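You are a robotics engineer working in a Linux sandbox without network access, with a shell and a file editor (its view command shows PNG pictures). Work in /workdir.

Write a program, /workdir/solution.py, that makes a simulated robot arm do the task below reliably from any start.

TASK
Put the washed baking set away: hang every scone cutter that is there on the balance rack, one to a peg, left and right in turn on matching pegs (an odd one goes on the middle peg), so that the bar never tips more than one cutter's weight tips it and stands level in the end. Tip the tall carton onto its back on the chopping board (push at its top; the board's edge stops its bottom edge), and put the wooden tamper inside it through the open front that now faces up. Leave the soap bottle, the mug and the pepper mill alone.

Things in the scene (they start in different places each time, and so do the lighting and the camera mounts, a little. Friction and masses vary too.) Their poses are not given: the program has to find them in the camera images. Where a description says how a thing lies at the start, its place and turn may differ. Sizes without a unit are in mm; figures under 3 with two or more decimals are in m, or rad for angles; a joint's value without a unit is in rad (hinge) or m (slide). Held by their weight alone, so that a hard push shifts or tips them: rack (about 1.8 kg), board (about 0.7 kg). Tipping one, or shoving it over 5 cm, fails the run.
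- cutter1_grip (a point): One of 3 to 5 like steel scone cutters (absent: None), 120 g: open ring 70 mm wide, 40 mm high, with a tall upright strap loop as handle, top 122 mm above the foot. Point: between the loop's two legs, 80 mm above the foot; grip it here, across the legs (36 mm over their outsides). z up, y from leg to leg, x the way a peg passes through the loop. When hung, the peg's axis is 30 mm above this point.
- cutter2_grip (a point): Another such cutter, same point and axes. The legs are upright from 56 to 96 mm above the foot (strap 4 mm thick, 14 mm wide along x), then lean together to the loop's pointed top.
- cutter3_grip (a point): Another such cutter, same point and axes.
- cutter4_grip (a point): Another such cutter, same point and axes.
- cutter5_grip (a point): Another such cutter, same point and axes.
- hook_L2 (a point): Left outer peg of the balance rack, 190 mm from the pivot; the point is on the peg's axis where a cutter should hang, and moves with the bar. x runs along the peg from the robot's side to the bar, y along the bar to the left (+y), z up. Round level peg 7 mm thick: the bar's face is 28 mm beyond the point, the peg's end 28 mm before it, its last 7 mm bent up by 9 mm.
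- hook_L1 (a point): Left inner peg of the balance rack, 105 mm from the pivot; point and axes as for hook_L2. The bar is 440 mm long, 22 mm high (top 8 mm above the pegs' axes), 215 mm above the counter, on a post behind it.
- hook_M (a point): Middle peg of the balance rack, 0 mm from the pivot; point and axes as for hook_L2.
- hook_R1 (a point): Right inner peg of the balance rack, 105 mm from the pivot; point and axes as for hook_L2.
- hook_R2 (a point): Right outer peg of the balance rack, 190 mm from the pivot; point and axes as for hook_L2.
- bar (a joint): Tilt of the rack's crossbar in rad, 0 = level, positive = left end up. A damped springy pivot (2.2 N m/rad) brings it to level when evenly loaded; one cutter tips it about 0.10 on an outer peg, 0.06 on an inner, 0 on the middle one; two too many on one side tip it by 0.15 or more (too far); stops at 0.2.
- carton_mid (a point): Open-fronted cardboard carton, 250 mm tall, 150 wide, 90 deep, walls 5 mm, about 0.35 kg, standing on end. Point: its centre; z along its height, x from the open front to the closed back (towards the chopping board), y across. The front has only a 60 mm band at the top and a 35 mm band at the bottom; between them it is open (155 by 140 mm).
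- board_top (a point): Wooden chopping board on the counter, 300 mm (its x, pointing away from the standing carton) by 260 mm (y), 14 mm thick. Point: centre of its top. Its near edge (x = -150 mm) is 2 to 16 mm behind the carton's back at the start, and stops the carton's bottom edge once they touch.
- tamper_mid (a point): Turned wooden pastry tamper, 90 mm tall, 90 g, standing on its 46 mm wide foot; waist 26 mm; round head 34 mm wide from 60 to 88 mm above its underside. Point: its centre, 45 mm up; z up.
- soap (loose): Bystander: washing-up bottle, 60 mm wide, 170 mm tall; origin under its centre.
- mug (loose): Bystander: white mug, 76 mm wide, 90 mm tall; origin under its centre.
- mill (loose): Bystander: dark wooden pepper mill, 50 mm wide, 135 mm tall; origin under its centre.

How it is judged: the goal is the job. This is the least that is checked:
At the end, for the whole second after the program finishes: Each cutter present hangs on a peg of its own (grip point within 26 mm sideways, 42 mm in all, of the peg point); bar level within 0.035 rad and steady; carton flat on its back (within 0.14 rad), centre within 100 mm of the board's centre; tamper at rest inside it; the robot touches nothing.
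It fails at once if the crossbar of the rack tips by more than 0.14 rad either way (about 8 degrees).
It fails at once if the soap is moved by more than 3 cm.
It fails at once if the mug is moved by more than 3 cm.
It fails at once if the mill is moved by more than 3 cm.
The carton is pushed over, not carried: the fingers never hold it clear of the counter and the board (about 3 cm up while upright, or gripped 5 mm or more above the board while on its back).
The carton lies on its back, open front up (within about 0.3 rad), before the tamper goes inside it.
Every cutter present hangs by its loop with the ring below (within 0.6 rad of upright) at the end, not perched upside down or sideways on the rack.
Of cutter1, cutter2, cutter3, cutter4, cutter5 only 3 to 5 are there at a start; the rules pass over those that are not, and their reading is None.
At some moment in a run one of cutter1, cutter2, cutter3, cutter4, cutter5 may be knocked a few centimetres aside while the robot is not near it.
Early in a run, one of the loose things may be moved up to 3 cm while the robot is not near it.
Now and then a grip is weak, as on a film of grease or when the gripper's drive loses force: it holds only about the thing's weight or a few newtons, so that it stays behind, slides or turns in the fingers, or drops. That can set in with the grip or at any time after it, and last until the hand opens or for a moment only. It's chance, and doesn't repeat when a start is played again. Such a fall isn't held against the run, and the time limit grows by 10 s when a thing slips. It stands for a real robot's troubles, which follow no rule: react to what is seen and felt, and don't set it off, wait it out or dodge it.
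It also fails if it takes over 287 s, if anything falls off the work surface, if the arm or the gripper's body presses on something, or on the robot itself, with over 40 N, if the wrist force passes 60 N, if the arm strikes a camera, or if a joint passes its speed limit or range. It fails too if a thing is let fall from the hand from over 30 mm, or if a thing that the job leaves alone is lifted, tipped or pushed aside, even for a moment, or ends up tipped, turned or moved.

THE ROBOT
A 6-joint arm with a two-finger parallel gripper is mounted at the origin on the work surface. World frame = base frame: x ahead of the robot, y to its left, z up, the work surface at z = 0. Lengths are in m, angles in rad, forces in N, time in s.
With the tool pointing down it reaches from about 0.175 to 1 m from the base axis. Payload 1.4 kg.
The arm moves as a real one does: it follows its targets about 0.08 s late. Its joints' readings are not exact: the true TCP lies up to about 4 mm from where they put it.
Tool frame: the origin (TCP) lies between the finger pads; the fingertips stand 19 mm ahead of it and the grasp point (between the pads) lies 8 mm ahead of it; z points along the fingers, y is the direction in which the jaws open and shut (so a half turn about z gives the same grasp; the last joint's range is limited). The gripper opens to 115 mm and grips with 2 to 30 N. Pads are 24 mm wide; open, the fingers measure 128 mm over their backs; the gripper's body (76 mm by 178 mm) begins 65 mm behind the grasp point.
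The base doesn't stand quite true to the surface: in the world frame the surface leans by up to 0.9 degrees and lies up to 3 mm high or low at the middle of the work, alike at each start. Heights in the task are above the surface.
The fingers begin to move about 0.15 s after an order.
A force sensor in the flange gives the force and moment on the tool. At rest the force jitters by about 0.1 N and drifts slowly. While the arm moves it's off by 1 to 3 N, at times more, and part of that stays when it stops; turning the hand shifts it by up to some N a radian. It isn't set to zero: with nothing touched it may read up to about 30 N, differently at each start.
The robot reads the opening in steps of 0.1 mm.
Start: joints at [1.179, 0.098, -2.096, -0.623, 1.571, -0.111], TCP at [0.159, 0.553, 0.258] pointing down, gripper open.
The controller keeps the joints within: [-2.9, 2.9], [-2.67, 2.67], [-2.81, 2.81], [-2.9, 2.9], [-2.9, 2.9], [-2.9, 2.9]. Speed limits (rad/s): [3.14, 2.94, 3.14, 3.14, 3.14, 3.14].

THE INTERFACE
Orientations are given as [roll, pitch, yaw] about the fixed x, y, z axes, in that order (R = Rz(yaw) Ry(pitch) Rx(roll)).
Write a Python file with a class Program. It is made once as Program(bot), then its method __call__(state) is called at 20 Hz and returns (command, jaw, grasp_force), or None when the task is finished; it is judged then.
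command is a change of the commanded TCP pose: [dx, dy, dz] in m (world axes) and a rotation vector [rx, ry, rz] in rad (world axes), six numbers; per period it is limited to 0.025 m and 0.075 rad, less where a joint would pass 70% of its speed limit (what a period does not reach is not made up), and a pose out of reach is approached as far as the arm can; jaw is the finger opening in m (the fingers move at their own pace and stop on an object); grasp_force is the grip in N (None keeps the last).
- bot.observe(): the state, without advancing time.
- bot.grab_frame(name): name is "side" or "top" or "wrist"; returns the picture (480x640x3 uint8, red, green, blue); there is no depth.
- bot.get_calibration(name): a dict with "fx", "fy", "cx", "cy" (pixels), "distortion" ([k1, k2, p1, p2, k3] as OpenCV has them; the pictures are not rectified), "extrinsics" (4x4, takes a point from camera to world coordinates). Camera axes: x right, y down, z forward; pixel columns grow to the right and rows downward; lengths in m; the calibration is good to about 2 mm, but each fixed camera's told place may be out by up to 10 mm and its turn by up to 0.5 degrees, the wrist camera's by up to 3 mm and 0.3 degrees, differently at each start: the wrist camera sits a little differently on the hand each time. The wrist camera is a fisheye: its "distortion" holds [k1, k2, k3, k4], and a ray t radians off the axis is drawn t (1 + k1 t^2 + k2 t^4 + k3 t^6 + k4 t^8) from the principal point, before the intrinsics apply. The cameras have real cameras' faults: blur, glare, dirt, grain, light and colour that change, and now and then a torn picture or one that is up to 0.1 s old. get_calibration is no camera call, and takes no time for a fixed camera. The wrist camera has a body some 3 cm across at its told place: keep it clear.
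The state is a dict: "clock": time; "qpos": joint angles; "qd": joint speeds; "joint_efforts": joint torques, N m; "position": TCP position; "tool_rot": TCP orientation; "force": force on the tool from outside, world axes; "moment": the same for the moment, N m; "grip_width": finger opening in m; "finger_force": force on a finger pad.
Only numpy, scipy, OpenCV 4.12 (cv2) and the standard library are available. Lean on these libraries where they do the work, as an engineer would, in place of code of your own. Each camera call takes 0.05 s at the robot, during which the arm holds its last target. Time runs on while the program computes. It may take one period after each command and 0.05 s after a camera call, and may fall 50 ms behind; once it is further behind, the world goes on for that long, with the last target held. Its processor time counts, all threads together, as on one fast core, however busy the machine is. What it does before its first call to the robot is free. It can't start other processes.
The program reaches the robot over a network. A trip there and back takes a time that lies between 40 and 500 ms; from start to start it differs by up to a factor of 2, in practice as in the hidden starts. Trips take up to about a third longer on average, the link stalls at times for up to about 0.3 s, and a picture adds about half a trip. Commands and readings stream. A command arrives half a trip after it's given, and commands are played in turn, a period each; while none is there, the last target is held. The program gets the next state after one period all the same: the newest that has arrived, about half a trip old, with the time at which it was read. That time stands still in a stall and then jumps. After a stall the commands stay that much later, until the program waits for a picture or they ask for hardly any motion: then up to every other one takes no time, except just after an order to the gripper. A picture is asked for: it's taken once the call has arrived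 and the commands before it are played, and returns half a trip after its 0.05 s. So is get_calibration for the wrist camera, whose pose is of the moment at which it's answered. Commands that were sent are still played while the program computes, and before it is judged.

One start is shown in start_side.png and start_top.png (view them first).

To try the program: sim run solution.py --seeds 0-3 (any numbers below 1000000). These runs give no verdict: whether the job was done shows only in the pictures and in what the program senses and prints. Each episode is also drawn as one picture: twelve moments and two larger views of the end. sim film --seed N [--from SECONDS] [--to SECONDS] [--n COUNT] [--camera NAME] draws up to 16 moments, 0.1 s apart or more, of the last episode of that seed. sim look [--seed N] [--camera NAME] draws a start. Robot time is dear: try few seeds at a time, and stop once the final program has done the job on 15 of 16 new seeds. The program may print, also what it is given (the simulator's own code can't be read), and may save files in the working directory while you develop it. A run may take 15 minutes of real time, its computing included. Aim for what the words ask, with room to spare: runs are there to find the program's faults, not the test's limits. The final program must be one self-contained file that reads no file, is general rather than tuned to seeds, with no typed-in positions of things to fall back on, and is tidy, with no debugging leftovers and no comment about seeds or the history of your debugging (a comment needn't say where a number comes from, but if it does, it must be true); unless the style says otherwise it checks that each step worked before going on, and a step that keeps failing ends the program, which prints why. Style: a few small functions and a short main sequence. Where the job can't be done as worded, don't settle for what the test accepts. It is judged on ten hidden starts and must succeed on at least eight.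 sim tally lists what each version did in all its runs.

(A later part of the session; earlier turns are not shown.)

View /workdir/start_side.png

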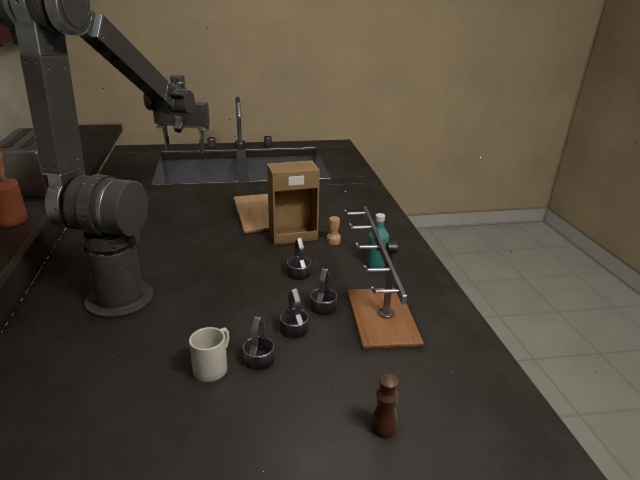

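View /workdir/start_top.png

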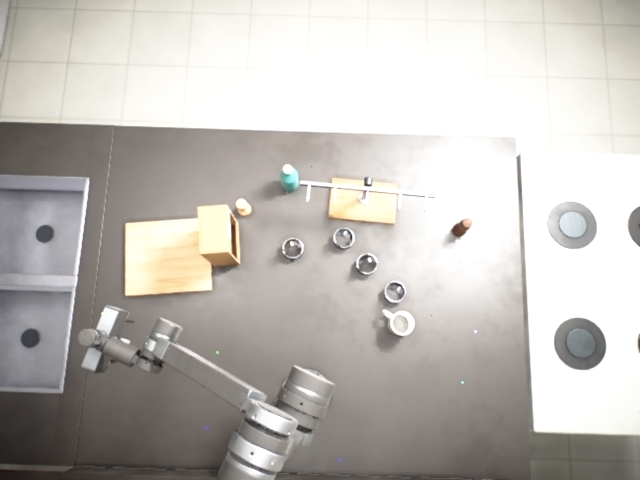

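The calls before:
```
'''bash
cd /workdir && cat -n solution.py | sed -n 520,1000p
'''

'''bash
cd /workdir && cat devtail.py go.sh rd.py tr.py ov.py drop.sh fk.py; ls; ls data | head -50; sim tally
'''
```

```text
   520	    """By the head: from any side if it stands, across its axis if it lies."""
   521	    grasp, swings = to_world(pose, kind.grip), sorted(np.linspace(-1.8, 1.8, 13), key=abs)
   522	    if kind is FALLEN_TAMPER:
   523	        grasp, swings = grasp + .003 * UP, [wrap(pose[5] - bearing(pose), np.pi)]
   524	    for lean, swing in product(leans, swings):
   525	        yaw = bearing(pose) + swing
   526	        for lift, back in ((.05, 0), (.05, .05), (.03, .1)):
   527	            yield route_out(grasp, lift, -np.copysign(back, lean) * heading(yaw)), down(yaw, lean)
   528	
   529	
   530	# ---------------------------------------------------------------- the arm
   531	
   532	class Arm:
   533	    """Motions, looks and grips. They are generators that yield one command a period."""
   534	
   535	    def __init__(self, bot):
   536	        self.bot = bot
   537	        self.jaw, self.load, self.way_out = JAW, None, []
   538	
   539	    def resync(self):
   540	        self.hand = Rot.from_euler("xyz", self.state["tool_rot"])
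   541	        self.point = self.state["position"] + self.hand.apply(.008 * UP)
   542	
   543	    def wait(self, seconds):
   544	        for _ in range(round(seconds * 20)):
   545	            yield np.zeros(6), self.jaw, FORCE
   546	
   547	    def mind_grip(self):
   548	        if self.load and abs(self.state["grip_width"] - self.load.width) > .002:
   549	            raise Slip(f"the {self.load.kind.name} slipped")
   550	
   551	    def move(self, point, hand=None, speed=.25, guard=None):
   552	        """Take the grasp point there in a straight line, minding the grip and the force."""
   553	        hand = self.hand if hand is None else hand
   554	        shift, spin = point - self.point, (hand * self.hand.inv()).as_rotvec()
   555	        seconds = max(np.linalg.norm(shift) / speed, np.linalg.norm(spin) / .8)
   556	        if seconds < .002:
   557	            return
   558	        t = np.linspace(0, 1, int(20 * (seconds + .3)))
   559	        force = self.state["force"]
   560	        for share in np.diff(t * t * (3 - 2 * t)):
   561	            self.mind_grip()
   562	            if guard and np.linalg.norm(self.state["force"] - force) > guard:
   563	                raise Retry("the hand ran into something")
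   564	            before = self.hand.apply(.008 * UP)
   565	            self.point = self.point + share * shift
   566	            self.hand = Rot.from_rotvec(share * spin) * self.hand
   567	            tcp_shift = share * shift + before - self.hand.apply(.008 * UP)
   568	            yield np.r_[tcp_shift, share * spin], self.jaw, FORCE
   569	
   570	    def enter(self, points, speed=.12):
   571	        """Go into a tight place, noting the way back."""
   572	        for point in points:
   573	            self.way_out.insert(0, self.point)
   574	            yield from self.move(point, speed=speed, guard=8)
   575	
   576	    def leave(self, stay=0):
   577	        """Go back the way the hand came, but for the last few points."""
   578	        while len(self.way_out) > stay:
   579	            yield from self.move(self.way_out[0], speed=.12)
   580	            del self.way_out[0]
   581	
   582	    def set_jaw(self, opening):
   583	        self.jaw = opening
   584	        for _ in range(60):
   585	            yield from self.wait(.05)
   586	            squeezing = opening == 0 and self.state["finger_force"] > 1
   587	            if squeezing or abs(self.state["grip_width"] - opening) < .002:
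   588	                break
   589	        yield from self.wait(.25)
   590	
   591	    def release(self, opening):
   592	        self.load = None
   593	        yield from self.set_jaw(opening)
   594	
   595	    def look(self):
   596	        yield from self.wait(.3)
   597	        image = np.mean([self.bot.grab_frame("wrist") for _ in range(2)], 0)
   598	        calibration = self.bot.get_calibration("wrist")
   599	        self.state = self.bot.observe()
   600	        if np.linalg.norm(self.state["position"] + self.hand.apply(.008 * UP) - self.point) > .006:
   601	            self.resync()
   602	            raise Retry("the arm is not where it was sent")
   603	        return View(image, calibration, self.state)
   604	
   605	    def scan(self, points, hand):
   606	        views = []
   607	        for point in points:
   608	            yield from self.move(np.asarray(point), hand)
   609	            views.append((yield from self.look()))
   610	        return views
   611	
   612	    def look_at(self, point):
   613	        """Two views from above a point."""
   614	        behind = at_height(point, LOW) - (.07, 0, 0)
   615	        return (yield from self.scan([behind + (0, y, 0) for y in (.04, -.04)], down(0)))
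   616	
   617	    def take(self, kind, pose, gap, route, hand):
   618	        """Pick a thing up along a planned route and bring it to carrying height."""
   619	        if gap < TIGHT:
   620	            raise Failed(f"no room to take the {kind.name}")
   621	        self.jaw = opening_for(kind)
   622	        yield from self.move(route[-1], hand)
   623	        yield from self.enter(route[-2:1:-1])
   624	        view = yield from self.look()
   625	        seen, score = fit(kind.model, [view], pose, [.005, .005, .002, 0, 0, 0])
   626	        if score < .7 * kind.least or apart(seen, pose) > .007:
   627	            raise Retry(f"the {kind.name} has moved")
   628	        yield from self.enter(route[1::-1], .1)
   629	        yield from self.set_jaw(0)
   630	        width, force = self.state["grip_width"], self.state["finger_force"]
   631	        if abs(width - kind.width) > .004 or force < FORCE / 2:
   632	            raise Retry(f"poor grip on the {kind.name}: {width * 1000:.0f} mm, {force:.0f} N")
   633	        self.load = Load(kind, hand.inv().apply(pose[:3] - self.point), hand.inv() * turn(pose),
   634	                         width, to_world(pose, kind.body)[:, 2].min())
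   635	        yield from self.leave(len(self.way_out) - 1)
   636	        self.check_hold((yield from self.look()))
   637	        yield from self.leave(1)
   638	        self.way_out = []
   639	
   640	    def held_pose(self, load, view):
   641	        """Pose of the thing in the hand, and how far it has slid down since it was taken."""
   642	        taken = np.r_[self.point + self.hand.apply(load.offset), (self.hand * load.turn).as_euler("xyz")]
   643	        close = fit(load.kind.model, [view], taken, [.006, .006, .004, 0, 0, 0])
   644	        slid = fit(load.kind.model, [view], taken - (0, 0, .025, 0, 0, 0),
   645	                   [.008, .008, .025, 0, .1, 0], samples=2500)
   646	        pose, score = best_of([close, (slid[0], slid[1] * .9)])
   647	        if score < .7 * load.kind.least:
   648	            return taken, 0.
   649	        pose[2] = min(pose[2], taken[2])
   650	        return pose, taken[2] - pose[2]
   651	
   652	    def check_hold(self, view):
   653	        self.mind_grip()
   654	        pose, slide = self.held_pose(self.load, view)
   655	        if slide > .008:
   656	            raise Slip(f"the {self.load.kind.name} slid {slide * 1000:.0f} mm")
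   657	        return pose
   658	
   659	
   660	def opening_for(kind):
   661	    return min(kind.width + .04, .094)
   662	
   663	
   664	# ---------------------------------------------------------------- the job
   665	
   666	class Program(Arm):
   667	    def __init__(self, bot):
   668	        super().__init__(bot)
   669	        self.steps = self.main()
   670	        self.board = self.rack = self.peg = None
   671	        self.surveyed, self.dropped, self.total = False, False, 3
   672	        self.cutters, self.fallen, self.hung = [], [], {}
   673	
   674	    def __call__(self, state):
   675	        self.state = state
   676	        try:
   677	            return next(self.steps, None)
   678	        except Failed as why:
   679	            print("Stopped:", why)
   680	            return None
   681	
   682	    def main(self):
   683	        self.resync()
   684	        yield from self.attempt(self.tip_carton)
   685	        yield from self.attempt(self.stow_tamper)
   686	        while len(self.hung) < self.total:
   687	            yield from self.attempt(self.next_cutter)
   688	        yield from self.attempt(self.check_level)
   689	        print("Done: carton tipped, tamper inside, cutters on", *self.hung)
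   690	
   691	    def attempt(self, step):
   692	        for tries in range(TRIES):
   693	            try:
   694	                if tries:
   695	                    yield from self.recover()
   696	                return (yield from step())
   697	            except Retry as why:
   698	                print(f"{step.__name__}, {self.state['clock']:.0f} s: {why}")
   699	        raise Failed(f"{step.__name__} went wrong {TRIES} times")
   700	
   701	    def recover(self):
   702	        """Put down what is still in the hand and get clear."""
   703	        load, self.load, self.surveyed = self.load, None, False
   704	        self.dropped |= load is not None
   705	        if load:
   706	            yield from self.wait(.4)
   707	            yield from self.set_jaw(0)
   708	        if load and self.state["grip_width"] > .012 and self.state["finger_force"] > .2:
   709	            pose, _ = self.held_pose(load, (yield from self.look()))
   710	            body = to_world(pose, load.kind.body) - self.point
   711	            height = self.point[2] + body[:, 2].min() - load.floor
   712	            if height > .055:
   713	                yield from self.leave(1)
   714	                yield from self.put_down(body, self.hand)
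   715	            else:
   716	                yield from self.lower(self.point - max(0, height - .002) * UP)
   717	        if self.jaw == 0:
   718	            yield from self.release(max(self.state["grip_width"] + .025, .058))
   719	        yield from self.leave()
   720	        yield from self.move(at_height(self.point, max(self.point[2], LOW)))
   721	
   722	    def lower(self, point):
   723	        """Go down to the point, or until the thing held meets the surface."""
   724	        if self.point[2] - point[2] > .06:
   725	            yield from self.move(point + .03 * UP, speed=.12, guard=8)
   726	        try:
   727	            yield from self.move(point, speed=.04, guard=6)
   728	        except Retry:
   729	            yield from self.move(self.point + .003 * UP)
   730	
   731	    def put_down(self, body, hand):
   732	        """Set the thing held on open counter nearby; body is its points about the grasp point."""
   733	        obstacles, reach = self.obstacles(), np.linalg.norm(GRID, axis=-1)
   734	        cost = distance_from([self.point]) + 5 * (.15 - distance_from(obstacles)).clip(0)
   735	        in_front = ~outside(self.rack, .4, .35) & outside(self.rack, .04 - LANE, .35)
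   736	        usable = self.free & in_front & (reach > .38) & (reach < .62)
   737	        rest, opening = .006 - body[:, 2].min(), self.state["grip_width"] + .025
   738	        options = (([at_height(p, self.counter(p) + rest), at_height(p, LOW)], hand)
   739	                   for p in GRID[usable][np.argsort(cost[usable])[::20]])
   740	        gap, route, _ = plan(options, opening, body, obstacles, ROOM)
   741	        if gap < TIGHT:
   742	            raise Failed("no room to put the thing held down")
   743	        self.way_out = []
   744	        yield from self.move(at_height(self.point, LOW), speed=.15)
   745	        yield from self.move(route[1], hand, speed=.15)
   746	        yield from self.lower(route[0])
   747	        yield from self.release(opening)
   748	        yield from self.move(route[1])
   749	        return route[0]
   750	
   751	    # ------------------------------------------------------------ what is where
   752	
   753	    def survey(self):
   754	        """Look the whole counter over, unless what is known of it still holds."""
   755	        if self.surveyed:
   756	            return
   757	        stops = [(.46, .3), (.40, .13), (.48, -.02), (.36, -.17), (.48, -.33), (.40, -.5), (.27, -.38)]
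   758	        if self.point[1] < 0:
   759	            stops.reverse()
   760	        self.views = views = yield from self.scan([(x, y, LOW + .02) for x, y in stops], down(0))
   761	        if self.rack is None:
   762	            self.find_rack(views)
   763	        self.note_hung(nearest(views, self.rack, 4))
   764	        on_base = ~outside(upright(to_world(self.rack, (.054, 0, 0)), self.rack[5]), .105, .15)
   765	        self.free = ~on_base & outside(self.board, .17, .14) & outside(self.carton, .135, .085)
   766	        self.bystanders = find_bystanders(views, self.free)
   767	        self.free &= distance_from(self.bystanders[2:]) > .06
   768	        self.cutters, self.fallen = find_cutters(views, self.free), []
   769	        self.total = np.clip(len(self.cutters) + len(self.hung), self.total if self.dropped else 3, 5)
   770	        if self.missing():
   771	            elsewhere = distance_from(self.cutters + self.bystanders) > .055
   772	            near_base = ~outside(self.rack, .13, .17) & elsewhere
   773	            self.cutters += find_cutters(views, near_base, .012, .3)[:self.missing()]
   774	        if self.missing():
   775	            self.fallen = find_fallen_cutters(views, (self.free | on_base) & elsewhere, self.missing())
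   776	        if self.missing():
   777	            raise Retry(f"{self.total - self.missing()} cutters seen where {self.total} should be")
   778	        self.surveyed = True
   779	
   780	    def missing(self):
   781	        return max(0, self.total - len(self.cutters) - len(self.fallen) - len(self.hung))
   782	
   783	    def find_rack(self, views):
   784	        guess = upright((.62, -.15, PEG_HEIGHT))
   785	        rack, _ = search(rack_model, nearest(views, guess, 4), guess, [.18, .3, 0, 0, 0, .55], 25000)
   786	        rack, score = fit(bar_model, nearest(views, rack, 4), rack, [.005, .005, .005, .02, 0, .02])
   787	        if score < .3:
   788	            raise Retry("no rack in sight")
   789	        self.rack = self.level_rack = rack
   790	
   791	    def counter(self, point):
   792	        """Height of the counter, which leans as the unloaded bar does."""
   793	        rack = self.level_rack
   794	        return rack[2] - PEG_HEIGHT + rack[3] * to_local(rack, point)[1]
   795	
   796	    def tilt(self):
   797	        return self.rack[3] - self.level_rack[3]
   798	
   799	    def hook(self, peg):
   800	        return to_world(self.rack, (-.002, PEGS[peg], 0))
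   801	
   802	    def refit_bar(self, views):
   803	        rack, score = fit(bar_model, views, self.rack, [.003, .003, .003, .13, 0, .006], samples=800)
   804	        if score < .25:
   805	            raise Retry("the bar is not where it was")
   806	        self.rack = rack
   807	
   808	    def note_hung(self, views):
   809	        """Read the bar's tilt, and see whether a cutter hangs on the peg last worked at."""
   810	        self.refit_bar(views)
   811	        if self.peg and self.peg not in self.hung:
   812	            guess = upright(self.hook(self.peg) - HUNG * UP, self.rack[5])
   813	            pose, score = fit(rim_model, nearest(views, guess, 2), guess, [.02, .012, .006, 0, 0, 0])
   814	            if score > .5:
   815	                self.hung[self.peg] = pose
   816	
   817	    def obstacles(self, but=None):
   818	        sizes = ((.036, .17), (.03, .135), (.05, .09))
   819	        return np.vstack(
   820	            [rack_spheres(self.rack), spheres(self.board, board_model(UP)),
   821	             spheres(self.carton, carton_model(np.array([-1., 0, 0])), .004)]
   822	            + [column_spheres(point, *size) for point, size in zip(self.bystanders, sizes)]
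   823	            + [spheres(c, CUTTER.body) for c in self.cutters + list(self.hung.values()) if c is not but]
   824	            + [spheres(c, FALLEN_CUTTER.body) for c in self.fallen if c is not but])
   825	
   826	    def plan_pick(self, kind, pose, options, room=ROOM):
   827	        carried = turn(pose).apply(kind.body - kind.grip)
   828	        return plan(options, opening_for(kind), carried, self.obstacles(pose), room)
   829	
   830	    # ------------------------------------------------------------ carton
   831	
   832	    def look_into_carton(self):
   833	        return (yield from self.look_at(to_world(self.board, (-.07, 0, 0))))
   834	
   835	    def tip_carton(self):
   836	        yield from self.move(at_height(self.point, HIGH))
   837	        views = yield from self.scan([(.36, .48, HIGH), (.44, .25, HIGH), (.38, 0, HIGH)], down(0))
   838	        if self.board is None:
   839	            board, score = search(board_model, views[:2], upright((.45, .4, .014), np.pi / 2),
   840	                                  [.25, .3, 0, 0, 0, .6], 20000)
   841	            if score < .45:
   842	                raise Retry("no board in sight")
   843	            self.board = board
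   844	        yaw = self.board[5]
   845	        carton, score = search(carton_model, views, upright(to_world(self.board, (-.204, 0, .115)), yaw),
   846	                               [.09, .03, 0, 0, 0, .2], 3000)
   847	        if score > .35:
   848	            start, end = (to_world(carton, (x, 0, .118)) for x in (-.08, .09))
   849	            yield from self.move(at_height(start, HIGH), down(carton[5]))
   850	            yield from self.enter([start])
   851	            yield from self.move(end, speed=.05, guard=12)
   852	            yield from self.wait(.5)
   853	            self.way_out = []
   854	            yield from self.move(at_height(end, LOW))
   855	        self.empty = yield from self.look_into_carton()
   856	        guess = np.r_[to_world(self.board, (-.06, 0, .049)), 0, np.pi / 2, yaw]
   857	        self.carton, score = search(carton_model, self.empty, guess, [.07, .08, 0, 0, 0, .3], 4000)
   858	        if score < .4:
   859	            raise Retry("the carton does not lie on its back")
   860	        if apart(self.carton, self.board) > .1:
   861	            raise Failed("the carton fell too far from the board's middle")
   862	
   863	    # ------------------------------------------------------------ tamper
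   864	
   865	    def in_carton(self, pose):
   866	        return (np.abs(to_local(self.carton, pose[:3] + .015 * UP)) < (.045, .07, .12)).all()
   867	
   868	    def tamper_inside(self):
   869	        floor = [to_world(self.carton, (.04, y, z)) for y, z in product((-.025, .025), (-.06, -.012, .035))]
   870	        views = yield from self.look_into_carton()
   871	        for view, earlier in zip(views, self.empty):
   872	            view.discount(earlier)
   873	        found = find_tamper(views, floor, .6)
   874	        return found and self.in_carton(found[1])
   875	
   876	    def stow_tamper(self):
   877	        yield from self.survey()
   878	        wood = coloured(self.views, (1.3, .2, -1), (.02, .04, .07))
   879	        beside = ~outside(self.board, .17, .14) & outside(self.carton, .135, .085)
   880	        found = find_tamper(self.views, [*peaks(wood * self.free, 8), *peaks(wood * beside, 3) + .014 * UP])
   881	        if not found or self.in_carton(found[1]):
   882	            if (yield from self.tamper_inside()):    # it may have dropped in
   883	                return
   884	            raise Retry("no tamper in sight")
   885	        kind, pose = found
   886	        way = self.plan_pick(kind, pose, tamper_options(kind, pose, (0,)), 2 * ROOM)
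   887	        if way[0] < ROOM:
   888	            way = self.plan_pick(kind, pose, tamper_options(kind, pose, (0, .3, -.3, .6, -.6, -.85)))
   889	        yield from self.take(kind, pose, *way)
   890	        floor, hand, above = to_world(self.carton, (.038, 0, -.012)), self.hand, .003
   891	        if kind is FALLEN_TAMPER:    # lengthwise, and from high enough for the hand to clear the rim
   892	            swing = wrap(self.carton[5] - hand.as_euler("xyz")[2], np.pi)
   893	            hand, above = Rot.from_euler("z", swing) * hand, .014
   894	        yield from self.move(at_height(floor - hand.apply(self.load.offset), self.point[2]), hand, speed=.18)
   895	        pose = self.check_hold((yield from self.look()))
   896	        drop = to_world(pose, kind.body)[:, 2].min() - floor[2] - above
   897	        yield from self.lower(self.point - drop * UP)
   898	        yield from self.release(.06)
   899	        yield from self.move(at_height(self.point, LOW))
   900	        if not (yield from self.tamper_inside()):
   901	            raise Retry("the tamper is not in the carton")
   902	
   903	    # ------------------------------------------------------------ cutters
   904	
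   905	    def next_cutter(self):
   906	        """Hang one cutter, after standing up any fallen one that can be reached."""
   907	        yield from self.survey()
   908	        for _ in range(2):
   909	            for pose in self.fallen[:1]:
   910	                way = self.plan_pick(FALLEN_CUTTER, pose, fallen_cutter_options(pose, self.rack))
   911	                if way[0] >= TIGHT or not self.cutters:
   912	                    yield from self.stand_up(self.fallen.pop(0), way)
   913	        if not self.cutters:
   914	            raise Retry("no cutter is standing")
   915	        yield from self.take_cutter()
   916	        yield from self.hang()
   917	
   918	    def stand_up(self, pose, way):
   919	        """Take a lying cutter by its ring and turn the hand until it comes down on its foot.
   920	
   921	        If the hand had no room to lean towards the loop, the cutter is only laid down in the
   922	        open. Either way the hand ends up leaning sideways, which keeps the wrist link high.
   923	        """
   924	        yield from self.take(FALLEN_CUTTER, pose, *way)
   925	        loop, ahead = heading(pose[5]), bearing(self.point)
   926	        camera = np.sign(self.hand.apply((1, 0, 0)) @ loop)
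   927	        yaw = ahead + np.copysign(np.pi / 2, wrap(bearing(camera * loop) - ahead))
   928	        standing = -self.hand.apply(UP) @ loop > .3
   929	        if standing:
   930	            hand = down(yaw, .8 * camera)
   931	        else:
   932	            hand = Rot.from_euler("z", yaw - bearing(camera * loop)) * self.hand
   933	        spot = yield from self.put_down((hand * self.load.turn).apply(FALLEN_CUTTER.body), hand)
   934	        views = yield from self.look_at(spot)
   935	        if standing:
   936	            pose = fit_cutter(views, upright(at_height(spot, self.counter(spot))), [.025, .025, .003, 0, 0, 0])
   937	            if pose is None:
   938	                raise Retry("the cutter did not stay upright")
   939	            self.cutters.append(pose)
   940	        else:
   941	            pose, score = fit_lying(FALLEN_CUTTER, lying(ring_model, .02), views, spot, .1)
   942	            if score < FALLEN_CUTTER.least:
   943	                raise Retry("the cutter has rolled away")
   944	            self.fallen.append(pose)
   945	
   946	    def plan_cutter(self, pose):
   947	        return self.plan_pick(CUTTER, pose, cutter_options(pose, self.rack))
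   948	
   949	    def take_cutter(self):
   950	        """Cutters near the rack go first, before hanging ones get in the way."""
   951	        self.cutters.sort(key=lambda c: -to_local(self.rack, c[:3])[0])
   952	        i = next((i for i, c in enumerate(self.cutters) if self.plan_cutter(c)[0] >= 1.5 * TIGHT), 0)
   953	        self.jaw = JAW
   954	        seen = find_cutters((yield from self.look_at(self.cutters[i])), self.free)
   955	        shifts = cdist(np.reshape(seen, (-1, 6))[:, :2], np.array(self.cutters)[:, :2])
   956	        for new, old in zip(*linear_sum_assignment(shifts.clip(0, .12))):
   957	            if shifts[new, old] < .12:
   958	                self.cutters[old] = seen[new]
   959	        pose = self.cutters.pop(i)
   960	        yield from self.take(CUTTER, pose, *self.plan_cutter(pose))
   961	
   962	    def hang(self):
   963	        order = ["L1", "R1", "L2", "R2"][:self.total - self.total % 2] + ["M"]
   964	        self.peg = peg = next(peg for peg in order if peg not in self.hung)
   965	        yaw, inward = self.rack[5], heading(self.rack[5])
   966	        front = at_height(self.hook(peg), self.point[2])
   967	        views = yield from self.scan([front + x * inward for x in (LANE, -.075)],
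   968	                                     Rot.from_euler("z", yaw) * self.load.turn.inv())
   969	        self.refit_bar(views)
   970	        pose = self.check_hold(views[1])
   971	        threaded, seated = (self.point + self.hook(peg) - to_world(pose, z * UP) for z in (THREAD, HUNG))
   972	        yield from self.move(threaded - .073 * inward, speed=.1)
   973	        try:
   974	            yield from self.enter([threaded], .07)
   975	            yield from self.move(seated - (.7 * SINK * PEGS[peg] ** 2 - .002) * UP, speed=.04)
   976	        except Slip:
   977	            if to_local(self.rack, self.point)[0] < -.015:    # not yet over the peg
   978	                raise
   979	        self.way_out = []
   980	        yield from self.release(.058)
   981	        yield from self.move(at_height(self.point, LOW), speed=.1)
   982	        self.note_hung((yield from self.scan([at_height(front, LOW) + x * inward for x in (-.07, -.13)],
   983	                                             down(yaw))))
   984	        if peg not in self.hung:
   985	            self.dropped = True
   986	            raise Retry(f"no cutter hangs on peg {peg}")
   987	        if len(self.hung) == 2:    # count again, as the count decides the remaining pegs
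   988	            self.surveyed = False
   989	
   990	    def check_level(self):
   991	        above = at_height(self.rack, LOW) - .1 * heading(self.rack[5])
   992	        self.refit_bar((yield from self.scan([above + (0, y, 0) for y in (-.06, .06)], down(self.rack[5]))))
   993	        if abs(self.tilt()) > .035:
   994	            raise Retry(f"the bar tilts by {self.tilt():.3f} rad")
```

```text


# ================= dev logging
import pickle, time, os, sys
np.set_printoptions(precision=4, suppress=True, linewidth=170)
_LOG = dict(views=[], fits=[], trace=[])
_P = [None]
_View = View
class View(_View):
    def __init__(s, image, cal, st):
        super().__init__(image, cal, st)
        s.idx = len(_LOG['views'])
        _LOG['views'].append(dict(name='wrist', im=image.round().astype(np.uint8), cal=cal, st=st))
_fit = fit
def fit(model, views, guess, spread, *a, **k):
    p, sc = _fit(model, views, guess, spread, *a, **k)
    f = sys._getframe(1); who = f.f_code.co_name
    if who in ('search', 'fit_cutter', 'refit_bar', '<genexpr>', 'held_pose'): who = f.f_back.f_code.co_name + '/' + who
    _LOG['fits'].append(dict(t=_P[0].state['clock'], who=who, model=model.__name__, views=[v.idx for v in views], guess=np.array(guess), pose=p.copy(), score=float(sc), point=_P[0].point.copy()))
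    return p, sc
_plan = plan
def plan(*a):
    r = _plan(*a)
    if r[1] is not None: _LOG['fits'].append(dict(t=_P[0].state['clock'], who='plan', gap=r[0], route=np.array(r[1]), extra=r[2].as_euler('xyz')))
    return r
_fb = find_bystanders
def find_bystanders(*a):
    r = _fb(*a)
    _LOG['fits'].append(dict(t=_P[0].state['clock'], who='bystanders', model='', views=[], guess=np.zeros(6), pose=np.array(r)[:, :2].ravel(), score=0)); return r
_Program = Program
class Program(_Program):
    def __init__(s, bot):
        super().__init__(bot); _P[0] = s
    def __call__(s, st):
        try:
            r = super().__call__(st)
        except Exception:
            import traceback; traceback.print_exc(file=sys.stdout); r = None
        _LOG['trace'].append(np.r_[st['clock'], st['position'], st['grip_width'], st['finger_force'], st['force'], s.jaw, bool(s.load), s.point, st['qpos']])
        if not hasattr(s, 'tag'):
            E = s.bot.get_calibration('top')['extrinsics']
            s.tag = int(abs(E[0, 3]) * 1e4) * 10000 + int(abs(E[1, 3]) * 1e4); print('tag', s.tag); s.saved = 0; s.parts = set()
            for k in range(8):
                if os.path.exists(f'/workdir/data/r_{s.tag}_{k}.pkl'): open(f'/workdir/data/r_{s.tag}_{k}.pkl', 'wb').close()
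        if r is None or len(_LOG['views']) > s.saved:
            with open(f'/workdir/data/r_{s.tag}_{s.saved // 50}.pkl', 'ab') as f:
                pickle.dump(dict(views=_LOG['views'][s.saved:], fits=_LOG['fits'], trace=_LOG['trace']), f)
            s.saved = len(_LOG['views']); _LOG['fits'] = []; _LOG['trace'] = []
        return r
cat solution.py devtail.py > dev.py; sim run dev.py --seeds $1
import pickle,sys,numpy as np,cv2,glob,os
np.set_printoptions(precision=4,suppress=True,linewidth=190)
def rd(tag):
    L=dict(views=[],fits=[],trace=[])
    for fn in sorted(glob.glob(f'data/r_{tag}_*.pkl')) or [f'data/r_{tag}.pkl']:
      with open(fn,'rb') as f:
        while True:
            try: d=pickle.load(f)
            except Exception: break
            for k in L: L[k]+=d[k]
    L['trace']=np.array(L['trace']); return L
if __name__=='__main__':
    L=rd(sys.argv[1])
    for i,f in enumerate(L['fits']):
        if f['who']=='plan': print(i,'%.1f'%f['t'],'plan gap %.4f'%f['gap'],f['route'][0],f['route'][2 if len(f['route'])>2 else 1]-f['route'][0],f['extra'])
        elif not((f['who'] in('fit_lying','best_of/<genexpr>') and f['score']<.22) or ('fit_cutter' in f['who'] and f['score']<.5)): print(i,'%.1f'%f['t'],f['who'],f['model'],f['views'],f['pose'],'%.2f'%f['score'],'d',(f['pose']-f['guess'])[:3])
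from rd import *
for tag in sys.argv[1:]:
    T=rd(tag)['trace'];h=T[:,10]>0
    e=np.flatnonzero(np.diff(np.r_[0,h,0])).reshape(-1,2)
    for a,b in e: print(tag,'%.1f-%.1f'%(T[a,0],T[b-1,0]),'w',T[a:b,4].min(),T[a:b,4].max(),'ff %.1f %.1f'%(T[a:b,5].min(),T[a:b,5].max()), 'closing',(T[a-18:a:2,4]*1000).round(0), 'opening',(T[b:b+18:3,4]*1000).round(0))
    print(' q',T[:,14:].min(0).round(2),T[:,14:].max(0).round(2))
# overlay logged fits: python3 ov.py tag i j k
import solution as S
from t9 import *
L=rd(sys.argv[1]);out=[]
for a in sys.argv[2:]:
    f=L['fits'][int(a)]
    m=getattr(S,f['model'],None) or (S.FALLEN_CUTTER.model if f['pose'][2]>.03 else S.FALLEN_TAMPER.model)
    d=L['views'][f['views'][-1]]
    out.append(overlay(View(d['im'],d['cal'],d['st']),d['im'],[(m,f['pose'])],1.5)[:560])
mont(out,2,'a.png')
sed "s/@PLAN@/$2/;s/@STOP@/${3:-False}/" droptail.py | cat solution.py devtail.py - > drop.py; sim run drop.py --seeds $1
from t1 import *
from scipy.optimize import least_squares
S=[d['st'] for d in pickle.load(open('data/hand.pkl','rb'))+load(1)]
def fk(q,p):
    d1,a1,a2,a3,off,a4,d6,e=p
    R1=Rot.from_euler('z',q[0])
    R2=R1*Rot.from_euler('y',q[1]); R3=R2*Rot.from_euler('y',-q[2]); R4=R3*Rot.from_euler('y',q[3])
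    sh=R1.apply([a1,off,d1]); el=sh+R2.apply([0,0,a2]); w4=el+R3.apply([0,0,a3]); w5=w4+R4.apply([e,0,a4])
    R5=R4*Rot.from_euler('z',q[4]-np.pi/2)
    return w5+R5.apply([d6,0,0]),R5.apply([1,0,0]),(sh,el,w4,w5)
r=least_squares(lambda p:np.concatenate([fk(s['qpos'],p)[0]-s['position'] for s in S]),[.3,0,.45,.45,.06,.15,.2,0])
print(r.x,np.abs(r.fun).max())
for s in S[::3]: print(fk(s['qpos'],r.x)[1],Rot.from_euler('xyz',s['tool_rot']).apply([0,0,1]))
for pos in [(.36,-.1),(.42,0),(.48,0),(.5,-.45),(.55,-.1)]:
  for yaw in (-.7,0,.7):
    o=[]
    for pt in (0,.3,.6,.8,1.):
        z=(Rot.from_euler('xyz',[np.pi,0,yaw])*Rot.from_euler('y',pt)).apply([0,0,1])
        f=lambda q:np.r_[fk(q,r.x)[0]-[*pos,.088],fk(q,r.x)[1]-z]
        q=least_squares(f,[0,.2,-2.3,-1,1.57]).x
        o+=[q[2],fk(q,r.x)[2][2][2]]
    print(pos,yaw,np.round(o,2))
a.png
b.png
data
dev.py
devtail.py
drop.py
drop.sh
droptail.py
fk.py
go.sh
m_side.png
m_top.png
ov.py
pics
probe0.py
probe1.py
probe2.py
rd.py
show.py
solution.py
start_side.png
start_top.png
t1.py
t10.py
t11.py
t12.py
t13.py
t14.py
t15.py
t2.py
t3.py
t4.py
t5.py
t6.py
t7.py
t8.py
t9.py
tr.py
v1.py
vis.py
vis0.py
d_1211.pkl
d_1230.pkl
d_1332.pkl
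d_1361.pkl
d_1487.pkl
d_1586.pkl
hand.pkl
r_12110170.pkl
r_12300306.pkl
r_12500324_0.pkl
r_12800264_0.pkl
r_13320065.pkl
r_13610018.pkl
r_14070112_0.pkl
r_14540173_0.pkl
r_14540173_1.pkl
r_14870184.pkl
r_14870184_0.pkl
r_14870184_1.pkl
r_15490018_0.pkl
r_15490018_1.pkl
r_15570015_0.pkl
r_15570015_1.pkl
r_15860315.pkl
r_15860315_0.pkl
r_15860315_1.pkl
r_15860315_2.pkl
r_16040303_0.pkl
versions 1-5: 13 runs
version 6, drop.py: 1 runs, on seeds 6; peak wrist force 19 N, highest fall 101 mm, largest shift of a thing to be left alone 0 mm
version 7, drop.py: 1 runs, on seeds 6; peak wrist force 2 N, highest fall 70 mm, largest shift of a thing to be left alone 0 mm
version 8, drop.py: 1 runs, on seeds 6; peak wrist force 4 N, highest fall 70 mm, largest shift of a thing to be left alone 0 mm
version 9, drop.py: 1 runs, on seeds 6; peak wrist force 12 N, highest fall 80 mm, largest shift of a thing to be left alone 0 mm
version 10, drop.py: 1 runs, on seeds 3; peak wrist force 2 N, highest fall 99 mm, largest shift of a thing to be left alone 0 mm
version 11, drop.py: 1 runs, on seeds 10; peak wrist force 2 N, highest fall 116 mm, largest shift of a thing to be left alone 0 mm
version 12, drop.py: 1 runs, on seeds 11; peak wrist force 2 N, highest fall 34 mm, largest shift of a thing to be left alone 0 mm
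version 13, drop.py: 1 runs, on seeds 12; peak wrist force 1 N, highest fall 3 mm, largest shift of a thing to be left alone 0 mm
version 14, drop.py: 1 runs, on seeds 11; peak wrist force 2 N, highest fall 36 mm, largest shift of a thing to be left alone 0 mm
version 15, drop.py: 1 runs, on seeds 12; peak wrist force 2 N, highest fall 55 mm, largest shift of a thing to be left alone 0 mm
version 16, drop.py: 1 runs, on seeds 12; peak wrist force 2 N, highest fall 51 mm, largest shift of a thing to be left alone 0 mm
version 17, dev.py: 4 runs, on seeds 20-23; peak wrist force 3 N, highest fall 37 mm, largest shift of a thing to be left alone 0 mm
The program as it stands hasn't run.
```

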